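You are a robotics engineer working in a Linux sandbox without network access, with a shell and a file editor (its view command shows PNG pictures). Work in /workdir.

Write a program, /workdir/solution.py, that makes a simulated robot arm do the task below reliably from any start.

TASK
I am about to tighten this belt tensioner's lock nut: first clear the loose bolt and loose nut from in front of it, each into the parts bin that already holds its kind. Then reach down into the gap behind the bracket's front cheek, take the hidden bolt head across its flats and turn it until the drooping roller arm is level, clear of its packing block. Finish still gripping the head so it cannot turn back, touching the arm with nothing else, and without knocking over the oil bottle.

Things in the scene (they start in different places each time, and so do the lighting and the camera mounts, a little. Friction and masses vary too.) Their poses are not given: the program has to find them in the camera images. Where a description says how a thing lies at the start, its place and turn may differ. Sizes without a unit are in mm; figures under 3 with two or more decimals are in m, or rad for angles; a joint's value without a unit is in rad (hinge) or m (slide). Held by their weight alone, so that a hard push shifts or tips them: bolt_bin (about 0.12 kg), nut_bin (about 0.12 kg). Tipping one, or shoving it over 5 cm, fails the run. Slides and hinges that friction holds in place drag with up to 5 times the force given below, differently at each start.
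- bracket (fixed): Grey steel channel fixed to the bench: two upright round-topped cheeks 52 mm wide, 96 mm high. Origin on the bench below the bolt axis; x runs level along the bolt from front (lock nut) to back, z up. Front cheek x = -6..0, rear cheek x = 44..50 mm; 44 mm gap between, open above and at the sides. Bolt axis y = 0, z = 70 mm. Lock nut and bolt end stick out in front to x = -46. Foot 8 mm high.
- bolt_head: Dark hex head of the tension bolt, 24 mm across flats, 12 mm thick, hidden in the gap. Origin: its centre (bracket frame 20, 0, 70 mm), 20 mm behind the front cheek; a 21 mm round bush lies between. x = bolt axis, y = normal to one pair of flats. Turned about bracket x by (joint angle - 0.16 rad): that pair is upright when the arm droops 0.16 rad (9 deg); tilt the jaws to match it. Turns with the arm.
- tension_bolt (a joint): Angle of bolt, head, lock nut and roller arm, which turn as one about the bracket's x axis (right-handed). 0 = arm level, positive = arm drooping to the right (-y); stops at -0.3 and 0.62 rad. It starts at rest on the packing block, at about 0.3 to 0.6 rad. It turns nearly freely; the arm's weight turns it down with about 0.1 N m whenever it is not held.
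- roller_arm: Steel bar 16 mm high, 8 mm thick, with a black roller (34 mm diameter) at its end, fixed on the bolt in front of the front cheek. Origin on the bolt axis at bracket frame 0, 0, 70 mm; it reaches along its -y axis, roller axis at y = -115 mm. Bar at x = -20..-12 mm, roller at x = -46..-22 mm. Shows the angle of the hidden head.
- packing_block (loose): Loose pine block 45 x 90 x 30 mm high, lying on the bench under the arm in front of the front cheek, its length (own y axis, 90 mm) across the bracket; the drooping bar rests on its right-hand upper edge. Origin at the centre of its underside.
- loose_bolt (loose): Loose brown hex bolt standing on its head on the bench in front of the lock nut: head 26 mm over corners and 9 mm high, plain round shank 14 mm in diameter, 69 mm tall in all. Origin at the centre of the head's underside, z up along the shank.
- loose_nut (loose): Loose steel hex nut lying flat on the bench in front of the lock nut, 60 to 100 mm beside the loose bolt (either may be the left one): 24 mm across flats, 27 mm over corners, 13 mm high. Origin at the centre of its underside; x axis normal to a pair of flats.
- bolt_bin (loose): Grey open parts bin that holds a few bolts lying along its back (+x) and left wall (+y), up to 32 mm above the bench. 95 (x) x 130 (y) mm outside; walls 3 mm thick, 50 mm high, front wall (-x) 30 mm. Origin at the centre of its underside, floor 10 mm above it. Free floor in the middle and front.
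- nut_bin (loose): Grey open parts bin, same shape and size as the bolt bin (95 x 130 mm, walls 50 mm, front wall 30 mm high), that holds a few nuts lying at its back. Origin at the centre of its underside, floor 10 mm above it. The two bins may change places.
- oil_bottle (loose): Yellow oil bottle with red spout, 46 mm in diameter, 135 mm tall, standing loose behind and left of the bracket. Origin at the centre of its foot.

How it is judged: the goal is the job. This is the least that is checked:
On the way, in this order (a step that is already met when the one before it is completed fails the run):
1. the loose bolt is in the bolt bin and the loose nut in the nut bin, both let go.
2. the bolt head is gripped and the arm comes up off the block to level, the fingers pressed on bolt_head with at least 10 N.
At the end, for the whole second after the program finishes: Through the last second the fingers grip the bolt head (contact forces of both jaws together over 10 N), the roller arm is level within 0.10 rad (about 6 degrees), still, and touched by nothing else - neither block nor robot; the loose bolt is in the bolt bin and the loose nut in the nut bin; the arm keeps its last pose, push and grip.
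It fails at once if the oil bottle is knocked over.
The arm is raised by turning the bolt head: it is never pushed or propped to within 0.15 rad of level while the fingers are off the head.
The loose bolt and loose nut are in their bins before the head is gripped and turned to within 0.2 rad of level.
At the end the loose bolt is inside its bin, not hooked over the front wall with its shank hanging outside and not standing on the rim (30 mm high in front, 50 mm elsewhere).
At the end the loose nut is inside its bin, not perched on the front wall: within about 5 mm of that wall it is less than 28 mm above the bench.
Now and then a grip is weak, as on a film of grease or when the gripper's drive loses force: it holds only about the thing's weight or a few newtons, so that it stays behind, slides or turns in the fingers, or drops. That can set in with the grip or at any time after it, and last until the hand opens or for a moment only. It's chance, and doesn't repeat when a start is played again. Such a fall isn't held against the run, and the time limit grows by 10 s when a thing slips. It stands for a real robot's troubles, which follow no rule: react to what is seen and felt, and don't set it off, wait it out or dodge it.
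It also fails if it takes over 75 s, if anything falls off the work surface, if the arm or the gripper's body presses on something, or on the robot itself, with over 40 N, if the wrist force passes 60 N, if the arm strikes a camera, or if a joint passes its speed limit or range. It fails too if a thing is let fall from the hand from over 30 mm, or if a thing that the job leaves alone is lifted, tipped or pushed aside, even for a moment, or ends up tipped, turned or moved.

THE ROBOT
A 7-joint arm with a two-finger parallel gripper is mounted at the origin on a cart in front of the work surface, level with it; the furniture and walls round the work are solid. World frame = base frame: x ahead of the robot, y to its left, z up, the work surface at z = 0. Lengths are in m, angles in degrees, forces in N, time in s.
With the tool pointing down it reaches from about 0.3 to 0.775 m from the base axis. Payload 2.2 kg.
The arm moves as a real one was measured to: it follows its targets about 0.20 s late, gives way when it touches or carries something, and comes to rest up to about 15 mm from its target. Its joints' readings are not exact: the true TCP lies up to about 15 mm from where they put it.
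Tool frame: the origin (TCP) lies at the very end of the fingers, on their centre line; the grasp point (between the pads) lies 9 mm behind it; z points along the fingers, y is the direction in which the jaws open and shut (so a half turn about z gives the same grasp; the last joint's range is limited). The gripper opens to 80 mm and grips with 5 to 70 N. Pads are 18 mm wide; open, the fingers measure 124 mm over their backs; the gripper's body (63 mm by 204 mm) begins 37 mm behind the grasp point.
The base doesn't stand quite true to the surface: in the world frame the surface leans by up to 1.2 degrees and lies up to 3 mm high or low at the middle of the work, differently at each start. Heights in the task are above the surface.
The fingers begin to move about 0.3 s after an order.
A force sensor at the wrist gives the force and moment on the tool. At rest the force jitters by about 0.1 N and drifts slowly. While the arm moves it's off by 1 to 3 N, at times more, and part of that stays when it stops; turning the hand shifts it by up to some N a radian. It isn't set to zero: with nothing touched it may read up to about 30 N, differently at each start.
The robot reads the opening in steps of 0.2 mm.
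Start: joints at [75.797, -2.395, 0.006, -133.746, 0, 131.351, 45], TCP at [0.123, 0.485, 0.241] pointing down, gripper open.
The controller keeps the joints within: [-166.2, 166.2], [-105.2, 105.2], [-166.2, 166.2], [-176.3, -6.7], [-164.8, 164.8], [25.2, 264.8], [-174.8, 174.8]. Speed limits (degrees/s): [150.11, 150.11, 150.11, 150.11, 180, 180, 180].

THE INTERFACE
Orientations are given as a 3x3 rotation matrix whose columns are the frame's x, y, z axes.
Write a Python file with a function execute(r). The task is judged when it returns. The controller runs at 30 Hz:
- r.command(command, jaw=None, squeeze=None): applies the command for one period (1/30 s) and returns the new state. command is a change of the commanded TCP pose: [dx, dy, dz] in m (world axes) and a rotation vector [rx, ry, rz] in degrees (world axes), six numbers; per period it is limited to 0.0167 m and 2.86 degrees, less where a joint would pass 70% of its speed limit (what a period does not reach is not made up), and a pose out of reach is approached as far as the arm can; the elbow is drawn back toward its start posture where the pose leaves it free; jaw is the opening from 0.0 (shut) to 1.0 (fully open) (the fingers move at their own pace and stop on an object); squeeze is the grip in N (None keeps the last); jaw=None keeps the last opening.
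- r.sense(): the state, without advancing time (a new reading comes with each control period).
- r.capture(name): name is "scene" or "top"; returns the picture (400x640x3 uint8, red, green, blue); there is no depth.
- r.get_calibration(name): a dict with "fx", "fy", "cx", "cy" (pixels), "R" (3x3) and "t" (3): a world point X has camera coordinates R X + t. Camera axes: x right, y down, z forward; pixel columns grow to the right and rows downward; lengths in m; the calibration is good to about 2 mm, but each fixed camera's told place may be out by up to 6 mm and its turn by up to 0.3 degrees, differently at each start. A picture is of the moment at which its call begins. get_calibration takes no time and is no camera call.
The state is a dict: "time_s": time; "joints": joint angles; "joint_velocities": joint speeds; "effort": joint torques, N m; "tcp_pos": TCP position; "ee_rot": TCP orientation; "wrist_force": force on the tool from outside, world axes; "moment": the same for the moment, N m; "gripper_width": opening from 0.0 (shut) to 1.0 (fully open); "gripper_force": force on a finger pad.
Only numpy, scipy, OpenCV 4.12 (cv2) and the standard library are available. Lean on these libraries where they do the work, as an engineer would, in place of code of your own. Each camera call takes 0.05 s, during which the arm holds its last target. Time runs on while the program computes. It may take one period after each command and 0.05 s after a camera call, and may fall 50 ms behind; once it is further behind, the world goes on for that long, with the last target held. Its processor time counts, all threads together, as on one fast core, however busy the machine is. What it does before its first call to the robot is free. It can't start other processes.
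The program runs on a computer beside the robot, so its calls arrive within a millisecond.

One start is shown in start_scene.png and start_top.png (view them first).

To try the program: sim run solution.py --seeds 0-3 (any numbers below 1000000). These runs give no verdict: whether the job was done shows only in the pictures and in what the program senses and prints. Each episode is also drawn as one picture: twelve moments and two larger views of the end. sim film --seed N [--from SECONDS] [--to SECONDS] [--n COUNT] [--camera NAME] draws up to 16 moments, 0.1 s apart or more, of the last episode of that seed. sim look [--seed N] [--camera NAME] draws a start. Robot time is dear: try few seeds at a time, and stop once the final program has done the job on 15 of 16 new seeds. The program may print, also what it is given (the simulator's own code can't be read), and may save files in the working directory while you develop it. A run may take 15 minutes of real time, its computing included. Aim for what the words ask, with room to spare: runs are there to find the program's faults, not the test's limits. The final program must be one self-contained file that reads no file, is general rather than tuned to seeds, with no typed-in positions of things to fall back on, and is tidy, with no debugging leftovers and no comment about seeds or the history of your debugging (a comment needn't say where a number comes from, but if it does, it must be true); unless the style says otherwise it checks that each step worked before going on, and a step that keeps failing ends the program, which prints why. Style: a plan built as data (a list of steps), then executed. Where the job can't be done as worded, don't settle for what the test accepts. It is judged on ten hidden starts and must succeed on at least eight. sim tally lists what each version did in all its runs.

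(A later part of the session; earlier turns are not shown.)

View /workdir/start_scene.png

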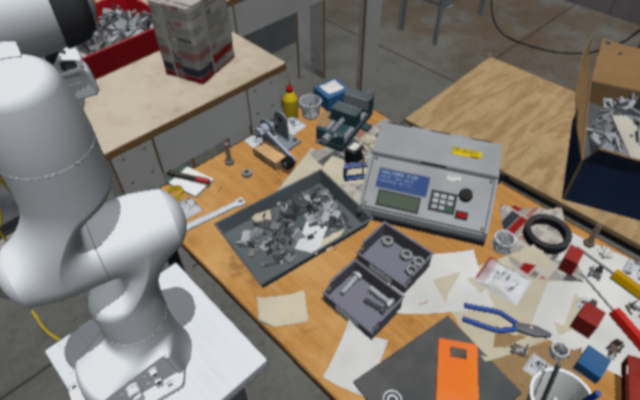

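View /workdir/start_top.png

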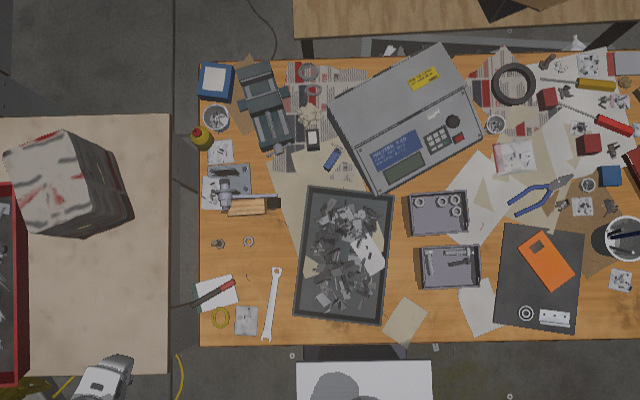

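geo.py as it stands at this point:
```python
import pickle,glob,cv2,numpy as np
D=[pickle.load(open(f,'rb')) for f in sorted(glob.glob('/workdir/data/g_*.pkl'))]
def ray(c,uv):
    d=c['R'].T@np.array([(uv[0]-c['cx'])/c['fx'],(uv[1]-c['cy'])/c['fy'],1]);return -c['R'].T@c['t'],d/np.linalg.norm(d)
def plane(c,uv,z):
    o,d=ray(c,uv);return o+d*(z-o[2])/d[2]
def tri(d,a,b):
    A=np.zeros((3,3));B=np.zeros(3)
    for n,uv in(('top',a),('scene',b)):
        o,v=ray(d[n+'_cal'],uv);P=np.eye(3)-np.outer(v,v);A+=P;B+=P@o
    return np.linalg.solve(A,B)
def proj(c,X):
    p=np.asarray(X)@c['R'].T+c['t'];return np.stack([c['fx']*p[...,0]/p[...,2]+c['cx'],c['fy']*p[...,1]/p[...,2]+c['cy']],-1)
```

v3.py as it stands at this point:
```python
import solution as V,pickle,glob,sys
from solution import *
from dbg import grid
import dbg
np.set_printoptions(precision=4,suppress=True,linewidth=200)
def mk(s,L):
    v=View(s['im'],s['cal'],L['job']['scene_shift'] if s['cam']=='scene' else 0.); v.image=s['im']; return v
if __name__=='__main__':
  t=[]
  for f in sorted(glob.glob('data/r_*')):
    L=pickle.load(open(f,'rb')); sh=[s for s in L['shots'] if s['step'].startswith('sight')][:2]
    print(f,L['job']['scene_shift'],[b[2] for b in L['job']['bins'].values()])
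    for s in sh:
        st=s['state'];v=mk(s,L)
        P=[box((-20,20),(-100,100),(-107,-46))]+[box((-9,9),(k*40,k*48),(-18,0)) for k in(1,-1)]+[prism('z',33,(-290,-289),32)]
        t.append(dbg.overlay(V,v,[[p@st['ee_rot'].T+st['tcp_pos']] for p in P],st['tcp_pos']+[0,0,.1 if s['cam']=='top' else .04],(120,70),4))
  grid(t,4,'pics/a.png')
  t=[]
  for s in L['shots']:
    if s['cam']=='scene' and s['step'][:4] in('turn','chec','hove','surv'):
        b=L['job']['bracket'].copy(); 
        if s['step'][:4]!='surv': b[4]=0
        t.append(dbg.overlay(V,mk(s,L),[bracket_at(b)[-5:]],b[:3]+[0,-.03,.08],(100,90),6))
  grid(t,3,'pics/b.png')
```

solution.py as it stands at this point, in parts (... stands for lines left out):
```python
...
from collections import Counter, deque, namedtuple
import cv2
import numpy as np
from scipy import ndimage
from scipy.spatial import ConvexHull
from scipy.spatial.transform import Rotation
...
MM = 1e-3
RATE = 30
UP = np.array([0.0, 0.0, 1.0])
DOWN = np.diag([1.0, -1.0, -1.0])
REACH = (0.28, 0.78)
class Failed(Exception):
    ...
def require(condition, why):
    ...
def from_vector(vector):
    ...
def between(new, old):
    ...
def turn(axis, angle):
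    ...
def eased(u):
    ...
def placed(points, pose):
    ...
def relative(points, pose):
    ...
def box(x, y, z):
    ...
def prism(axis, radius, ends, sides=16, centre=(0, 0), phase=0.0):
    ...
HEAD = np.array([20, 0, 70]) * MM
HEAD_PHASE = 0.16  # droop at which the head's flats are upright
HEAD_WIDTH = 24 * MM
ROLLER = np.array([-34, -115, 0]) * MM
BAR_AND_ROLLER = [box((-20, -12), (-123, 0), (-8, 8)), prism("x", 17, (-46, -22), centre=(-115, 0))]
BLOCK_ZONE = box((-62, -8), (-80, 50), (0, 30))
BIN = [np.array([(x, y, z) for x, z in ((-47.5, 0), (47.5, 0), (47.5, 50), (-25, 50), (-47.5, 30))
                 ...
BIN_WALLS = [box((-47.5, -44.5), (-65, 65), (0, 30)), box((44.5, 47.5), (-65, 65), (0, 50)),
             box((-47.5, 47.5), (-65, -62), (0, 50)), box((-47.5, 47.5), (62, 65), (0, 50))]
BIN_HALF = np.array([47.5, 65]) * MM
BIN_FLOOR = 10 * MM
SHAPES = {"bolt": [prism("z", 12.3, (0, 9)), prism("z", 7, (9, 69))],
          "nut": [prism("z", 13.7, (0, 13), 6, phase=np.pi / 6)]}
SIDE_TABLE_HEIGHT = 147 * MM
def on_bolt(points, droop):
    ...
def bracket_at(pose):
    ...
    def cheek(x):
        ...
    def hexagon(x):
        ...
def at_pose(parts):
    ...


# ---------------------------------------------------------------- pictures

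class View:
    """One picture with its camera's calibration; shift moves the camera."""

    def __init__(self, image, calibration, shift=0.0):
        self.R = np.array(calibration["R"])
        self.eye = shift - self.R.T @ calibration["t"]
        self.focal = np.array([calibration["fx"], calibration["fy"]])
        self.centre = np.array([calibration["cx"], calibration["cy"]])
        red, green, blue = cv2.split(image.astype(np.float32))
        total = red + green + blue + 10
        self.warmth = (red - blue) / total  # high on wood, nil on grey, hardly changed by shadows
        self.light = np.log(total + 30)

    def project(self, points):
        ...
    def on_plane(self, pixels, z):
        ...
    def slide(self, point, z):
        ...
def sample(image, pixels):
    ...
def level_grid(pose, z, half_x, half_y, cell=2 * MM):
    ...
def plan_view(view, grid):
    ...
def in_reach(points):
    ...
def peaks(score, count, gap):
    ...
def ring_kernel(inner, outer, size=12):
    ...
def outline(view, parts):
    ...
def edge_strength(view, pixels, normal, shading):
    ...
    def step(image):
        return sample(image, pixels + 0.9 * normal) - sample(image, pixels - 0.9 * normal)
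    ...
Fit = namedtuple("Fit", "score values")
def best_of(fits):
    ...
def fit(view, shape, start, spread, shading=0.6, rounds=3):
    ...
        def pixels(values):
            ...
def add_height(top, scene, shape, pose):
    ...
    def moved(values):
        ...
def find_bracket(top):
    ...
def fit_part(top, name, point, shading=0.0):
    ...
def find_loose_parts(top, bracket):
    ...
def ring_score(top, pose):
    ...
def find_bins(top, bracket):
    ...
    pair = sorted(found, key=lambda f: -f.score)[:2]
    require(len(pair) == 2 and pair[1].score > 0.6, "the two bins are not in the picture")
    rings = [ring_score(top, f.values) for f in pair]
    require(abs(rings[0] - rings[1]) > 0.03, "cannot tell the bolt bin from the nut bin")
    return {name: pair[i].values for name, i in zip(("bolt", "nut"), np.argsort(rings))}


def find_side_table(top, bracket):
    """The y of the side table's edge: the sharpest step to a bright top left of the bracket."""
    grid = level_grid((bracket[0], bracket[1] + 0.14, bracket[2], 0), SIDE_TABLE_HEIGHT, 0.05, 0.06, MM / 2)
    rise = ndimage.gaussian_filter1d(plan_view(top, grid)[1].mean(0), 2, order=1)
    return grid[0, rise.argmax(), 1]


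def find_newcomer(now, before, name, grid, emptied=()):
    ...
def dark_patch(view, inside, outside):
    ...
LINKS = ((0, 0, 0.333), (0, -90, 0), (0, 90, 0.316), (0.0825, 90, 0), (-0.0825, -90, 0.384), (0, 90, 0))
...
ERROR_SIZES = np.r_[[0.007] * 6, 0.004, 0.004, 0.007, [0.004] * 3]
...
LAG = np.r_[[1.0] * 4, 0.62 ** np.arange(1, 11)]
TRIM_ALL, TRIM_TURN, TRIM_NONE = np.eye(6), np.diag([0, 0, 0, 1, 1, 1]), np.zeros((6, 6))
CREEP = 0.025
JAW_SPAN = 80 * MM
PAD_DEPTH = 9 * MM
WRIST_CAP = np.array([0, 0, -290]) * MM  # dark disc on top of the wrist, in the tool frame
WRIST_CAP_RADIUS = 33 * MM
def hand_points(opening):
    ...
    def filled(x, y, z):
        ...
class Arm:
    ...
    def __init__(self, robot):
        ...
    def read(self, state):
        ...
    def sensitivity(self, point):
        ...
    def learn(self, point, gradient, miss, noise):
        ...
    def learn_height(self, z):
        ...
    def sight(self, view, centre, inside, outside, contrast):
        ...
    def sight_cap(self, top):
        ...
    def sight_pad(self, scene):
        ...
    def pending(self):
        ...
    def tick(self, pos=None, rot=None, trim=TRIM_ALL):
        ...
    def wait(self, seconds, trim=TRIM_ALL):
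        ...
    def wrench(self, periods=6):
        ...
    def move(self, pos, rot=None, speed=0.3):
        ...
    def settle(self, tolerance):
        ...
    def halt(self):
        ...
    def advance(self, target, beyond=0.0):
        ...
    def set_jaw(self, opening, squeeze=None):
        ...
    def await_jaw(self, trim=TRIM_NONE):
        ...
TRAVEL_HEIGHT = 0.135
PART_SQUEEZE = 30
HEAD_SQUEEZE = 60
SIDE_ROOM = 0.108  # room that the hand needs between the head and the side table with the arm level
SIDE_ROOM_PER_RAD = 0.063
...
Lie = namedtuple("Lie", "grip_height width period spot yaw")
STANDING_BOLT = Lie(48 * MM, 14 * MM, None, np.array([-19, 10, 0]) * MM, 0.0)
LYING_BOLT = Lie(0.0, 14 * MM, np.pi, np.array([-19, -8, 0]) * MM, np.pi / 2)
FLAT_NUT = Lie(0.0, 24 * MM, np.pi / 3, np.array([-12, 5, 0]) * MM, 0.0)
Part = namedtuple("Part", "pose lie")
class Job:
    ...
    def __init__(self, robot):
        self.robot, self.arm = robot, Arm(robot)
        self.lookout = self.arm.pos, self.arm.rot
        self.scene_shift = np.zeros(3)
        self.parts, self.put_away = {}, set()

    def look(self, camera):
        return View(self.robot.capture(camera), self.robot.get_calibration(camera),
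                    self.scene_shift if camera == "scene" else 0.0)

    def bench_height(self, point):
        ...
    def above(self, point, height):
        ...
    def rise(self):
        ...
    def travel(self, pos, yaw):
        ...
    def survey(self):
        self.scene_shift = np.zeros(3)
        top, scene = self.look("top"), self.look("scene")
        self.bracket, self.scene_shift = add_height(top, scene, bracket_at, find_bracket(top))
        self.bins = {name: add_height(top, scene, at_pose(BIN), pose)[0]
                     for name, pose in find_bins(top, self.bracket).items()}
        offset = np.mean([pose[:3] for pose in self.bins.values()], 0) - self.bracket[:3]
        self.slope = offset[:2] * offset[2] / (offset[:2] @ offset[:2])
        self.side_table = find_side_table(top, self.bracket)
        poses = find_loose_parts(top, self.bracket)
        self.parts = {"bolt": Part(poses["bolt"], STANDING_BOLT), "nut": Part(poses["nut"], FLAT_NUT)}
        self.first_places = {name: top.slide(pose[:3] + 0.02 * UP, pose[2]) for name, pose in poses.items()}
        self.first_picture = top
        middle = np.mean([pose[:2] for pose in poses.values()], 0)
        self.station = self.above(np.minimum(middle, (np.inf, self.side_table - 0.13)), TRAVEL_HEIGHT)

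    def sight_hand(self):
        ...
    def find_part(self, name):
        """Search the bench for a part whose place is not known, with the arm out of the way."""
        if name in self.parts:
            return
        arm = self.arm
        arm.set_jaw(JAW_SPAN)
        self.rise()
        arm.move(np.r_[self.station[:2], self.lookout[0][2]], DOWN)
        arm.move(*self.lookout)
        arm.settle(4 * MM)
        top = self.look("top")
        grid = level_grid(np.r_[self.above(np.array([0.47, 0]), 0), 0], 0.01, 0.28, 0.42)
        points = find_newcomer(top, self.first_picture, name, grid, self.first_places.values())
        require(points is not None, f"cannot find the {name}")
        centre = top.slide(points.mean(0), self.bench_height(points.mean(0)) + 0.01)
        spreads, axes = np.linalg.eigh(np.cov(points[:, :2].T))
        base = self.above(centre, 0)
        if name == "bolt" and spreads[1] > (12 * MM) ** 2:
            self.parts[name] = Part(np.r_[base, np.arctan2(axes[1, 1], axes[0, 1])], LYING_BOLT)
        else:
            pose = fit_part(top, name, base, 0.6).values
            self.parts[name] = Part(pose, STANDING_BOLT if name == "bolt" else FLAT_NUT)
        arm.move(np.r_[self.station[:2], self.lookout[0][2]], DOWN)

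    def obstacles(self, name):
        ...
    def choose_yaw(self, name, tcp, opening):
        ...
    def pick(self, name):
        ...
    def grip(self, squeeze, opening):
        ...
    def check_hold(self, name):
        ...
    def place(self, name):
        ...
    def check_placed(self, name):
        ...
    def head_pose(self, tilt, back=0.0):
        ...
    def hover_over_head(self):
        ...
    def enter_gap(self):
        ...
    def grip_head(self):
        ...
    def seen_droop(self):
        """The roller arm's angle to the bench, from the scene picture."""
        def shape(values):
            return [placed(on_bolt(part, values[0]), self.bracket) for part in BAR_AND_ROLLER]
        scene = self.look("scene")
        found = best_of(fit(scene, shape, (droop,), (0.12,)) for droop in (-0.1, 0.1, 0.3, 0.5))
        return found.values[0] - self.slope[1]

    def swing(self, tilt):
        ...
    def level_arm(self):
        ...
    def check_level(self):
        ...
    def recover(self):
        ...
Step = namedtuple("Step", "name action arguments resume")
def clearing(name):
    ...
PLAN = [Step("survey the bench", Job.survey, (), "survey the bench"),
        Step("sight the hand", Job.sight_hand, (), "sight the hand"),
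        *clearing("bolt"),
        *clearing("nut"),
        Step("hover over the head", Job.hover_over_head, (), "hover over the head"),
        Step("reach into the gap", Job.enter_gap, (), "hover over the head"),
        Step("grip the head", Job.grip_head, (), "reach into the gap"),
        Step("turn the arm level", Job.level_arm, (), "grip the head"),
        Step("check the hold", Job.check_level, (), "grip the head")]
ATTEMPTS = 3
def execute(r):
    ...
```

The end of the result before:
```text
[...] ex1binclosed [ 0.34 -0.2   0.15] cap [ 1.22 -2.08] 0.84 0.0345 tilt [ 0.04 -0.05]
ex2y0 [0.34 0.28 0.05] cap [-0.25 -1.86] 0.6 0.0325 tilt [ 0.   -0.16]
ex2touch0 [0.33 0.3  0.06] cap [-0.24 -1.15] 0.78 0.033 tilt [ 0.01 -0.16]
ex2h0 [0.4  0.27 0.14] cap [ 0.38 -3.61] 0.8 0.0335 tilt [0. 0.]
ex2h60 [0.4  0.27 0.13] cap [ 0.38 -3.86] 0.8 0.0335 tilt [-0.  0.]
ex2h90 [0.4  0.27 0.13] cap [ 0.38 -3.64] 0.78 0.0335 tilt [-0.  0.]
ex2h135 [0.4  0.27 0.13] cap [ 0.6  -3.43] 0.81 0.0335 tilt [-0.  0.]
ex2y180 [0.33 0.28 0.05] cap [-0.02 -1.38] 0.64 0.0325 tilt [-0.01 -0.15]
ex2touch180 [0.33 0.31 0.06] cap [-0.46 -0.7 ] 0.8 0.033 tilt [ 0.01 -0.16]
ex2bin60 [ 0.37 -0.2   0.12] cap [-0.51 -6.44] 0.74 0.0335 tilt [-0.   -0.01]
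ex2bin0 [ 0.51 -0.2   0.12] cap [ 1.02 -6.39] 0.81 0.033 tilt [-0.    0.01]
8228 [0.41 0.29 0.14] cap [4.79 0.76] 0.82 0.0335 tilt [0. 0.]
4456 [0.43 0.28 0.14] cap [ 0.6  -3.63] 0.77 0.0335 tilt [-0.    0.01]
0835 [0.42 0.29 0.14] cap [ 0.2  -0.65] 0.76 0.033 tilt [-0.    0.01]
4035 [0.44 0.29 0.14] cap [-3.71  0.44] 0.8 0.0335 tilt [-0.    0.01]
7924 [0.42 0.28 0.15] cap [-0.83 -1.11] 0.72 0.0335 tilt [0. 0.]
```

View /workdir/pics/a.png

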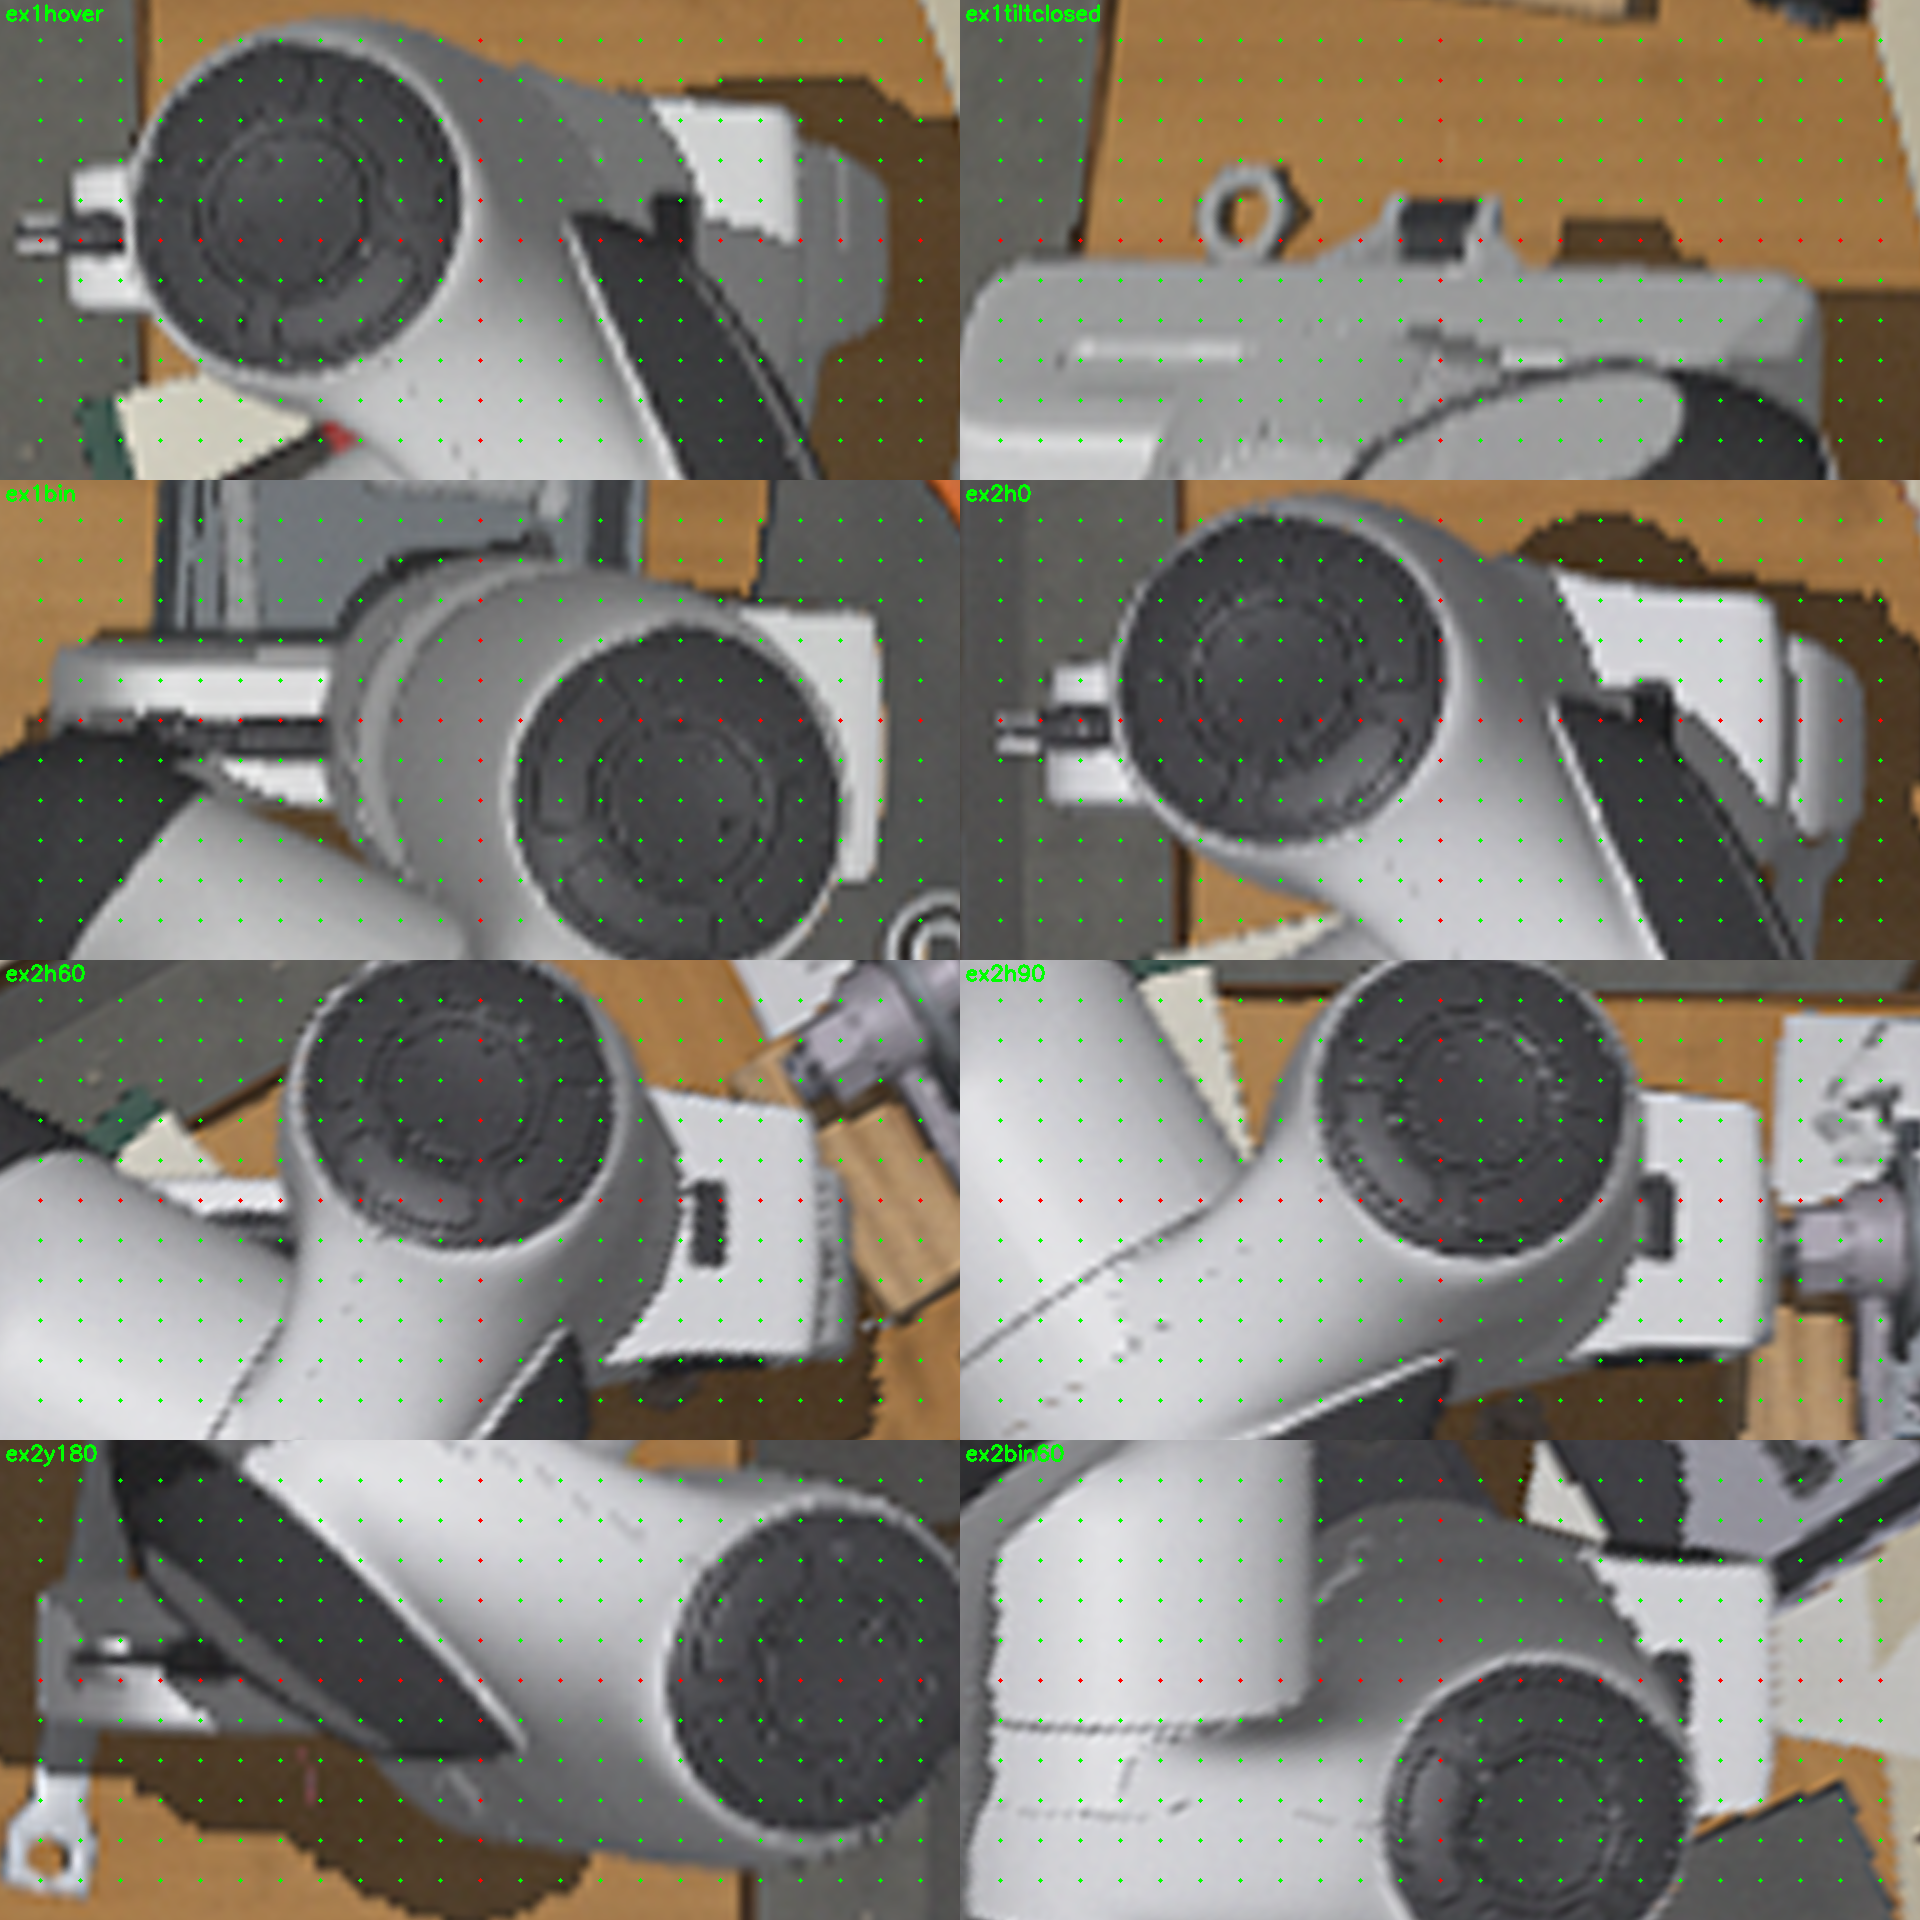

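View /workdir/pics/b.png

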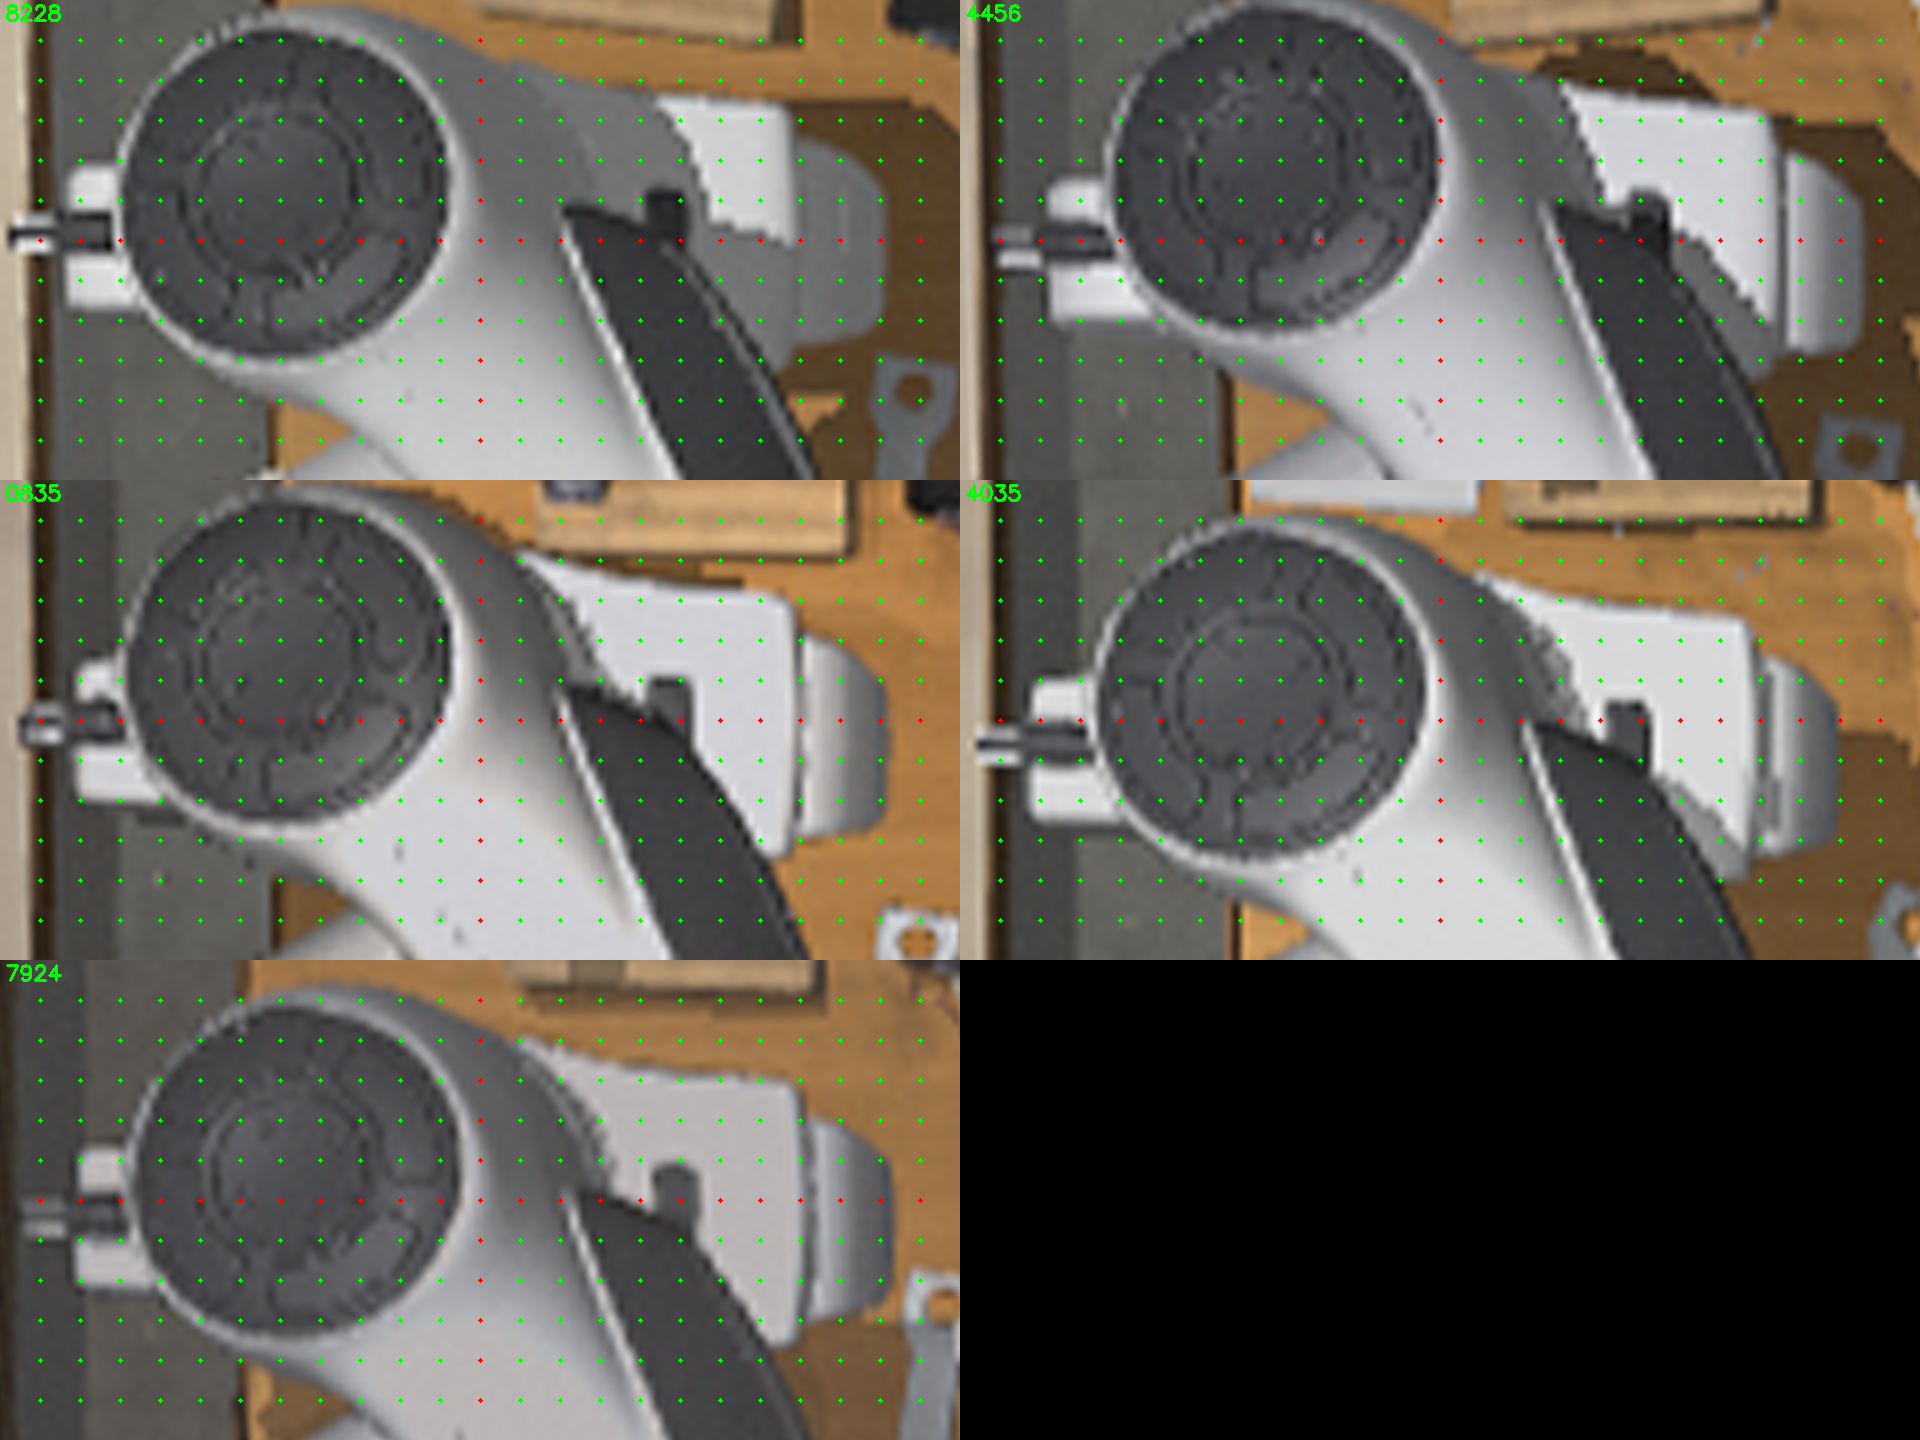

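```bash
cd /workdir; python3 - <<'E'
s=open('solution.py').read()
s=s.replace("def __init__(self, image, calibration, shift=0.0):\n","def __init__(self, image, calibration, shift=0.0, blur=0.9):\n        self.blur = blur\n")
s=s.replace("sample(image, pixels + 0.9 * normal) - sample(image, pixels - 0.9 * normal)","sample(image, pixels + view.blur * normal) - sample(image, pixels - view.blur * normal)")
open('solution.py','w').write(s)
E
cat > t5.py <<'E'
from geo import D
import solution as S
from solution import *
np.set_printoptions(precision=1,suppress=True,linewidth=200)
pre=[]
for d in D:
    top=View(d['top'],d['top_cal']); top2=View(d['top2'],d['top_cal']); b=find_bracket(top); b2=find_bracket(top2); pre.append((top,b,b2,find_loose_parts(top,b),find_bins(top,b)))
print('top repeat',np.std([p[1]-p[2] for p in pre],0)*1e3)
def smooth(view,pixels,normal,shading):
    def step(image): return sample(image, pixels + view.blur * normal) - sample(image, pixels - view.blur * normal)
    return np.tanh(step(view.warmth) / K[0]) + shading * np.tanh(np.abs(step(view.light)) / K[1])
S.edge_strength=smooth
for blur,K in((.9,(.15,.4)),(1.5,(.15,.4)),(1.5,(.3,.8)),(2,(.3,.8)),(2,(.5,1.2)),(2.5,(.4,1.))):
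    R=[]
    for d,(top,b,b2,lp,bins) in zip(D,pre):
        sc=View(d['scene'],d['scene_cal'],blur=blur)
        f=lambda sh,p:(lambda r:(r[0][2],r[1][0]/.8))(add_height(top,sc,sh,p))
        B=np.array(f(bracket_at,b))
        R.append(np.r_[np.array(f(bracket_at,b2))-B,np.array(f(at_pose(SHAPES['nut']),lp['nut']))-B,np.array(f(at_pose(SHAPES['bolt']),lp['bolt']))-B,np.array(f(at_pose(BIN),bins['nut']))-f(at_pose(BIN),bins['bolt']),np.array(f(at_pose(BIN),bins['nut']))-B])
    R=np.array(R)*1e3;print(blur,K,'mean',R.mean(0),'sd',R.std(0))
E
OMP_NUM_THREADS=1 python3 t5.py
```

```text
top repeat [ 0.2  0.4  0.   2.7 12.1]
0.9 (0.15, 0.4) mean [ 0.  -0.  -1.2  0.1 -3.2 -0.3 -0.8 -0.2 -1.7 -0. ] sd [0.7 0.3 2.3 0.6 5.  4.7 2.1 1.5 5.4 2.1]
1.5 (0.15, 0.4) mean [-0.2 -0.1 -4.3  0.3 -3.9 -0.1 -0.4 -0.3 -3.1  0.3] sd [1.2 0.4 2.6 0.8 3.1 4.2 2.4 1.5 5.5 1.9]
1.5 (0.3, 0.8) mean [ 0.   0.  -2.7  0.2 -2.9  0.5 -0.7 -0.2 -2.1  0. ] sd [0.7 0.3 2.1 0.6 3.3 3.4 2.2 1.5 5.5 2. ]
2 (0.3, 0.8) mean [-0.2  0.  -4.6  0.6 -5.3  0.7 -0.5 -0.3 -3.5  0.4] sd [0.8 0.3 2.2 0.8 2.5 2.9 2.  1.4 5.2 2.1]
2 (0.5, 1.2) mean [ 0.  -0.  -4.2  0.4 -4.9  0.6 -0.5 -0.3 -3.2  0.3] sd [0.8 0.3 2.  0.8 2.5 3.1 2.2 1.4 5.2 2. ]
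2.5 (0.4, 1.0) mean [-0.1 -0.1 -6.3  1.  -7.6  1.  -0.5 -0.3 -5.1  0.9] sd [1.  0.6 2.2 1.2 2.4 2.9 1.7 1.4 4.8 2. ]
```

```bash
cd /workdir; python3 - <<'E'
s=open('solution.py').read()
s=s.replace("def __init__(self, image, calibration, shift=0.0, blur=0.9):\n        self.blur = blur\n","def __init__(self, image, calibration, shift=0.0):\n").replace("view.blur","0.9")
s=s.replace('''def find_side_table(''','''def find_droop(scene, bracket):
    """The arm's angle at which its black roller covers the darkest, greyest pixels."""
    droops = np.arange(-0.3, 0.65, 0.005)
    roller = np.vstack([prism("x", radius, (-43, -25), 12, (-115, 0)) for radius in (5, 13)])
    pixels = scene.project(placed(np.array([on_bolt(roller, droop) for droop in droops]), bracket))
    paleness = (sample(scene.light, pixels) + 2 * sample(scene.warmth, pixels)).mean(1)
    return droops[paleness.argmin()]


def find_side_table(''')
a=s.index("        def shape(values):\n            return [placed(on_bolt"); b=s.index("    def swing")
s=s[:a]+'''        return find_droop(self.look("scene"), self.bracket) - self.slope[1]

'''+s[b:]
open('solution.py','w').write(s)
E
cat > t6.py <<'E'
from geo import D
from solution import *
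import pickle
e=[]
for d in D:
    top=View(d['top'],d['top_cal']);b,sh=add_height(top,View(d['scene'],d['scene_cal']),bracket_at,find_bracket(top))
    e.append(find_droop(View(d['scene'],d['scene_cal'],sh),b)-b[4])
print(np.round(e,3),np.mean(e),np.std(e))
L=pickle.load(open('data/r_221377924.pkl','rb'))
for s in L['shots']:
    if s['cam']=='scene': z=s['rot'][:,2];print(s['step'],find_droop(View(s['im'],s['cal'],L['job']['scene_shift']),L['job']['bracket']).round(3),(np.arctan2(z[1],-z[2])+.16).round(3))
E
OMP_NUM_THREADS=1 python3 t6.py
cat > ex4.py <<'E'
exec(open('/workdir/dev.py').read())
def execute(r):
    P=Proxy(r); j=Job(P); a=j.arm; CUR.update(job=j,step='survey',t0=0); j.survey()
    ev=LOG['ev']
    def both(tag): CUR['step']=tag; t=j.look('top'); return t,j.look('scene')
    j.travel(j.station+.06*UP,0); j.travel(j.station,0); a.settle(.003); t,s=both('station')
    a.errors[6:8]=(-.0045,.002); a.read(a.state); a.goal_pos=a.pos; a.sight_cap(t); a.errors[6:8]+=(-.0045,.002); a.read(a.state); a.goal_pos=a.pos
    pose=j.parts['bolt'].pose; tcp=pose[:3]+.048*UP
    def regrip(yaw,tag):
        a.set_jaw(.038); a.await_jaw(); a.move(a.pos,turn('z',yaw)@DOWN); a.settle(.002); j.grip(30,.038); a.wait(.3,TRIM_NONE); ev.append((tag,a.state))
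    def away(): a.set_jaw(.038); a.await_jaw(); j.rise()
    a.set_jaw(.038); j.travel(j.above(pose,.135),0); a.settle(.004); a.advance(tcp); j.grip(30,.038); a.wait(.3,TRIM_NONE); ev.append(('A0',a.state))
    regrip(-1.35,'A1'); away(); a.set_jaw(.08); j.travel(j.above(np.array([.42,-.05]),.135),0); a.settle(.005); both('seeA')
    a.set_jaw(.038); j.travel(j.above(pose,.135),0); a.settle(.004); a.advance(tcp); j.grip(30,.038); j.rise()
    b=j.bins['bolt']; spot=placed(STANDING_BOLT.spot,b); j.travel(j.above(spot,.135),0); a.settle(.003); both('bin')
    a.advance(j.above(spot,.058),.02); ev.append(('B0',a.state)); regrip(1.35,'B1'); away()
    a.set_jaw(.08); j.travel(j.station,0); a.settle(.003); both('seeB')
    a.sight_cap=a.sight_pad=lambda v:0
    CUR['step']='hover'; j.hover_over_head(); j.enter_gap(); d=turn('z',j.bracket[3])[:,0]
    for sg in(1,-1):
        f0=a.wrench()
        for i in range(90):
            a.tick(a.goal_pos+sg*d*.0007,trim=TRIM_TURN)
            if (f0-a.wrench(2))[:3]@d*sg>3: break
        ev.append(('X%d'%sg,a.state)); print(i,a.pos); a.halt(); a.move(*j.head_pose(j.tilt)); a.settle(.002)
    j.grip_head(); ev.append(('Y',a.state)); both('grip')
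    LOG['job']={k:getattr(j,k,None) for k in('bracket','bins','slope','scene_shift','side_table','head','first_places')}
    pickle.dump(LOG,open('/workdir/data/c_%d.pkl'%(time.time_ns()//10**6%10**9),'wb'))
E
sim run ex4.py --seeds 0,3
```

```text
[-0.006 -0.002 -0.006  0.003 -0.024 -0.043 -0.015 -0.023  0.02  -0.04
 -0.048 -0.043 -0.031  0.016 -0.023 -0.001 -0.016  0.002  0.004  0.013] -0.013169324578405885 0.020224684118165855
survey the bench 0.475 0.159
sight the hand 0.475 0.164
hover over the head 0.45 0.501
turn the arm level -0.02 -0.007
turn the arm level 0.045 0.074
turn the arm level 0.01 0.026
check the hold -0.01 0.017
end -0.01 0.017
seed 0: ran (45.39 s, 0.33 s of it while the program computed)
  peaks (forces smoothed over 0.04 s; joint_speed as a share of its limit): {'wrist_N': 6.48, 'joint_speed': 0.69}
  printed:
          patch 0.82      learn (True, array([ 2.25 , -5.375]), 'off', array([ 3.8137, -1.5816,  0.6616]))
          advance (False, 'off target', array([ 0.2519, -0.0381, -0.8882]))
          grip (13.2, 30.0, 'err', array([ 0.3352,  0.5443, -0.0738]))
          grip (13.2, 29.8, 'err', array([ 0.6722,  0.8004, -1.386 ]))
          advance (False, 'off target', array([-0.9837, -0.7056, -1.2016]))
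          grip (13.2, 30.0, 'err', array([1.3975, 0.7666, 0.1509]))
          advance (True, 'off target', array([ 1.7641, -0.9223,  1.1877]))
          grip (13.2, 29.9, 'err', array([ 0.3591, -0.2617, -0.1614]))
          advance (False, 'off target', array([ 0.1951,  0.5012, -1.1669]))
    30 [0.57   0.2838 0.0682]
    20 [0.5438 0.2866 0.0698]
          grip (23.5, 60.0, 'err', array([ 0.3677, -2.1821, -1.3748]))
seed 3: ran (45.84 s, 0.61 s of it while the program computed)
  peaks (forces smoothed over 0.04 s; joint_speed as a share of its limit): {'wrist_N': 7.95, 'joint_speed': 0.68}
  printed:
          patch 0.78      learn (True, array([ 4.5, -2.5]), 'off', array([-0.7057, -5.1517, -1.7852]))
          advance (False, 'off target', array([ 0.3465, -0.2265, -1.313 ]))
          grip (13.2, 29.9, 'err', array([ 0.3413,  0.634 , -0.0886]))
          grip (13.2, 29.8, 'err', array([ 0.7212,  1.0771, -1.3871]))
          advance (False, 'off target', array([-0.0443, -0.2119, -0.6587]))
          grip (13.2, 29.9, 'err', array([ 0.8046,  0.3036, -0.0088]))
          advance (True, 'off target', array([ 1.4805,  0.2569, -3.8416]))
          grip (13.2, 30.0, 'err', array([ 0.83  , -0.4608, -1.0778]))
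          advance (False, 'off target', array([ 0.1264,  0.2472, -0.6203]))
    30 [0.5897 0.3048 0.0612]
    22 [0.5637 0.3022 0.0621]
          grip (23.5, 60.0, 'err', array([ 1.3213, -2.6131, -1.5914]))
seed 0 drawn, picture: /workdir/pics/film_30_0.png
seed 3 drawn, picture: /workdir/pics/film_30_3.png
2 run
```

```bash
cd /workdir; cat > cal2.py <<'E'
import solution as V,pickle,glob
from solution import *
from v3 import mk
np.set_printoptions(precision=1,suppress=True,linewidth=200)
ring=prism('z',1/MM,(0,),48)
def cap(s,L,h=.29):
    top=mk(s,L);p,R=s['state']['tcp_pos'],s['state']['ee_rot']; c=p+R@[0,0,-h]
    f=dark_patch(top,c+ring@R.T*.031,c+ring@R.T*.035); return (top.on_plane(top.project(c)+f.values,c[2])-c)[:2]*1e3
g=lambda st:st['tcp_pos']-.009*st['ee_rot'][:,2]
for f in sorted(glob.glob('data/c_*')):
    L=pickle.load(open(f,'rb'));E=dict(L['ev']);J=L['job'];b=J['bracket']
    S={(s['step'],s['cam']):s for s in reversed(L['shots'])}
    for site,see,base,cp in(('A','seeA',b[2],'station'),('B','seeB',J['bins']['bolt'][2]+.01,'bin')):
        top=mk(S[see,'top'],L)
        if site=='B': top.warmth=-top.warmth*2
        st=E[site+'1']; guess=np.r_[g(st)[:2],base]
        F=best_of(fit(top,at_pose(SHAPES['bolt']),np.r_[guess+[dx,dy,0],0],(.006,.006,0,0),0) for dx in(-.005,.002) for dy in(-.004,.004))
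        off=(F.values[:3]-guess)[:2]*1e3
        A=np.array([E[site+k]['ee_rot'][:2,1] for k in'01']);rhs=[A[k]@(F.values[:2]-g(E[site+str(k)])[:2]) for k in(0,1)]
        print(site,'true-fk',np.linalg.solve(A,rhs)*1e3,round(F.score,2),'cap',cap(S[cp,'top'],L))
    print('bin z true-fk',(J['bins']['bolt'][2]+.01-b[2]-(E['B0']['tcp_pos'][2]-E['A0']['tcp_pos'][2]))*1e3,'(change from A)')
    x=[relative(g(E[k]),b)[0]*1e3 for k in('X1','X-1')]; print('gap x',np.array(x),'true-fk in bracket frame',round(22-np.mean(x),1),round(-relative(g(E['Y']),b)[1]*1e3,1),'fk z',round(relative(g(E['Y']),b)[2]*1e3,1),'yaw',round(b[3],2),'cap',cap(S['hover','top'],L),cap(S['grip','top'],L))
    for k in('station','hover'):
        s=S[k,'scene'];sc=mk(s,L);st=s['state'];R=st['ee_rot'];side=np.sign((st['tcp_pos']-sc.eye)@R[:,1]);an=np.linspace(0,6.283,24,endpoint=False);rg=np.c_[np.cos(an),0*an,np.sin(an)]@R.T
        c=st['tcp_pos']+R@[0,side*.04,-.009];print(k,'pad',dark_patch(sc,c+rg*.005,c+rg*.015),'px/mm',((sc.project(c+np.eye(3)*1e-3)-sc.project(c)).T*10))
E
python3 cal2.py
```

```text
A true-fk [-9.9 -4.5] 0.56 cap [-0.3 -5.7]
B true-fk [-4.8  2.9] 0.57 cap [-0.3 -3.8]
bin z true-fk 1.9491589759251855 (change from A)
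gap x [42.9 16.6] true-fk in bracket frame -7.7 -1.1 fk z 70.8 yaw 0.11 cap [-0.7 -4.6] [-2.  -5.4]
station pad Fit(score=np.float32(0.84428185), values=array([-2.8,  2.9])) px/mm [[ 3.4 -2.3 -0.4]
 [-1.5 -1.8 -3.3]]
hover pad Fit(score=np.float32(0.73822767), values=array([-4. ,  0.8])) px/mm [[ 3.  -2.4 -0.1]
 [-1.3 -1.6 -3.3]]
A true-fk [-3.2  0.6] 0.55 cap [ 4.3 -1.3]
B true-fk [-2.3  6.7] 0.63 cap [1.8 0.8]
bin z true-fk -2.0737593744279086 (change from A)
gap x [39.5 13. ] true-fk in bracket frame -4.3 0.6 fk z 68.9 yaw -0.14 cap [ 3.2 -0.8] [ 2.3 -1.6]
station pad Fit(score=np.float32(0.71018296), values=array([-2.4,  0.8])) px/mm [[ 3.3 -2.4 -0.7]
 [-1.8 -1.6 -3.3]]
hover pad Fit(score=np.float32(0.4139849), values=array([-3.6,  0.4])) px/mm [[ 3.  -2.5 -0.4]
 [-1.7 -1.5 -3.3]]
```

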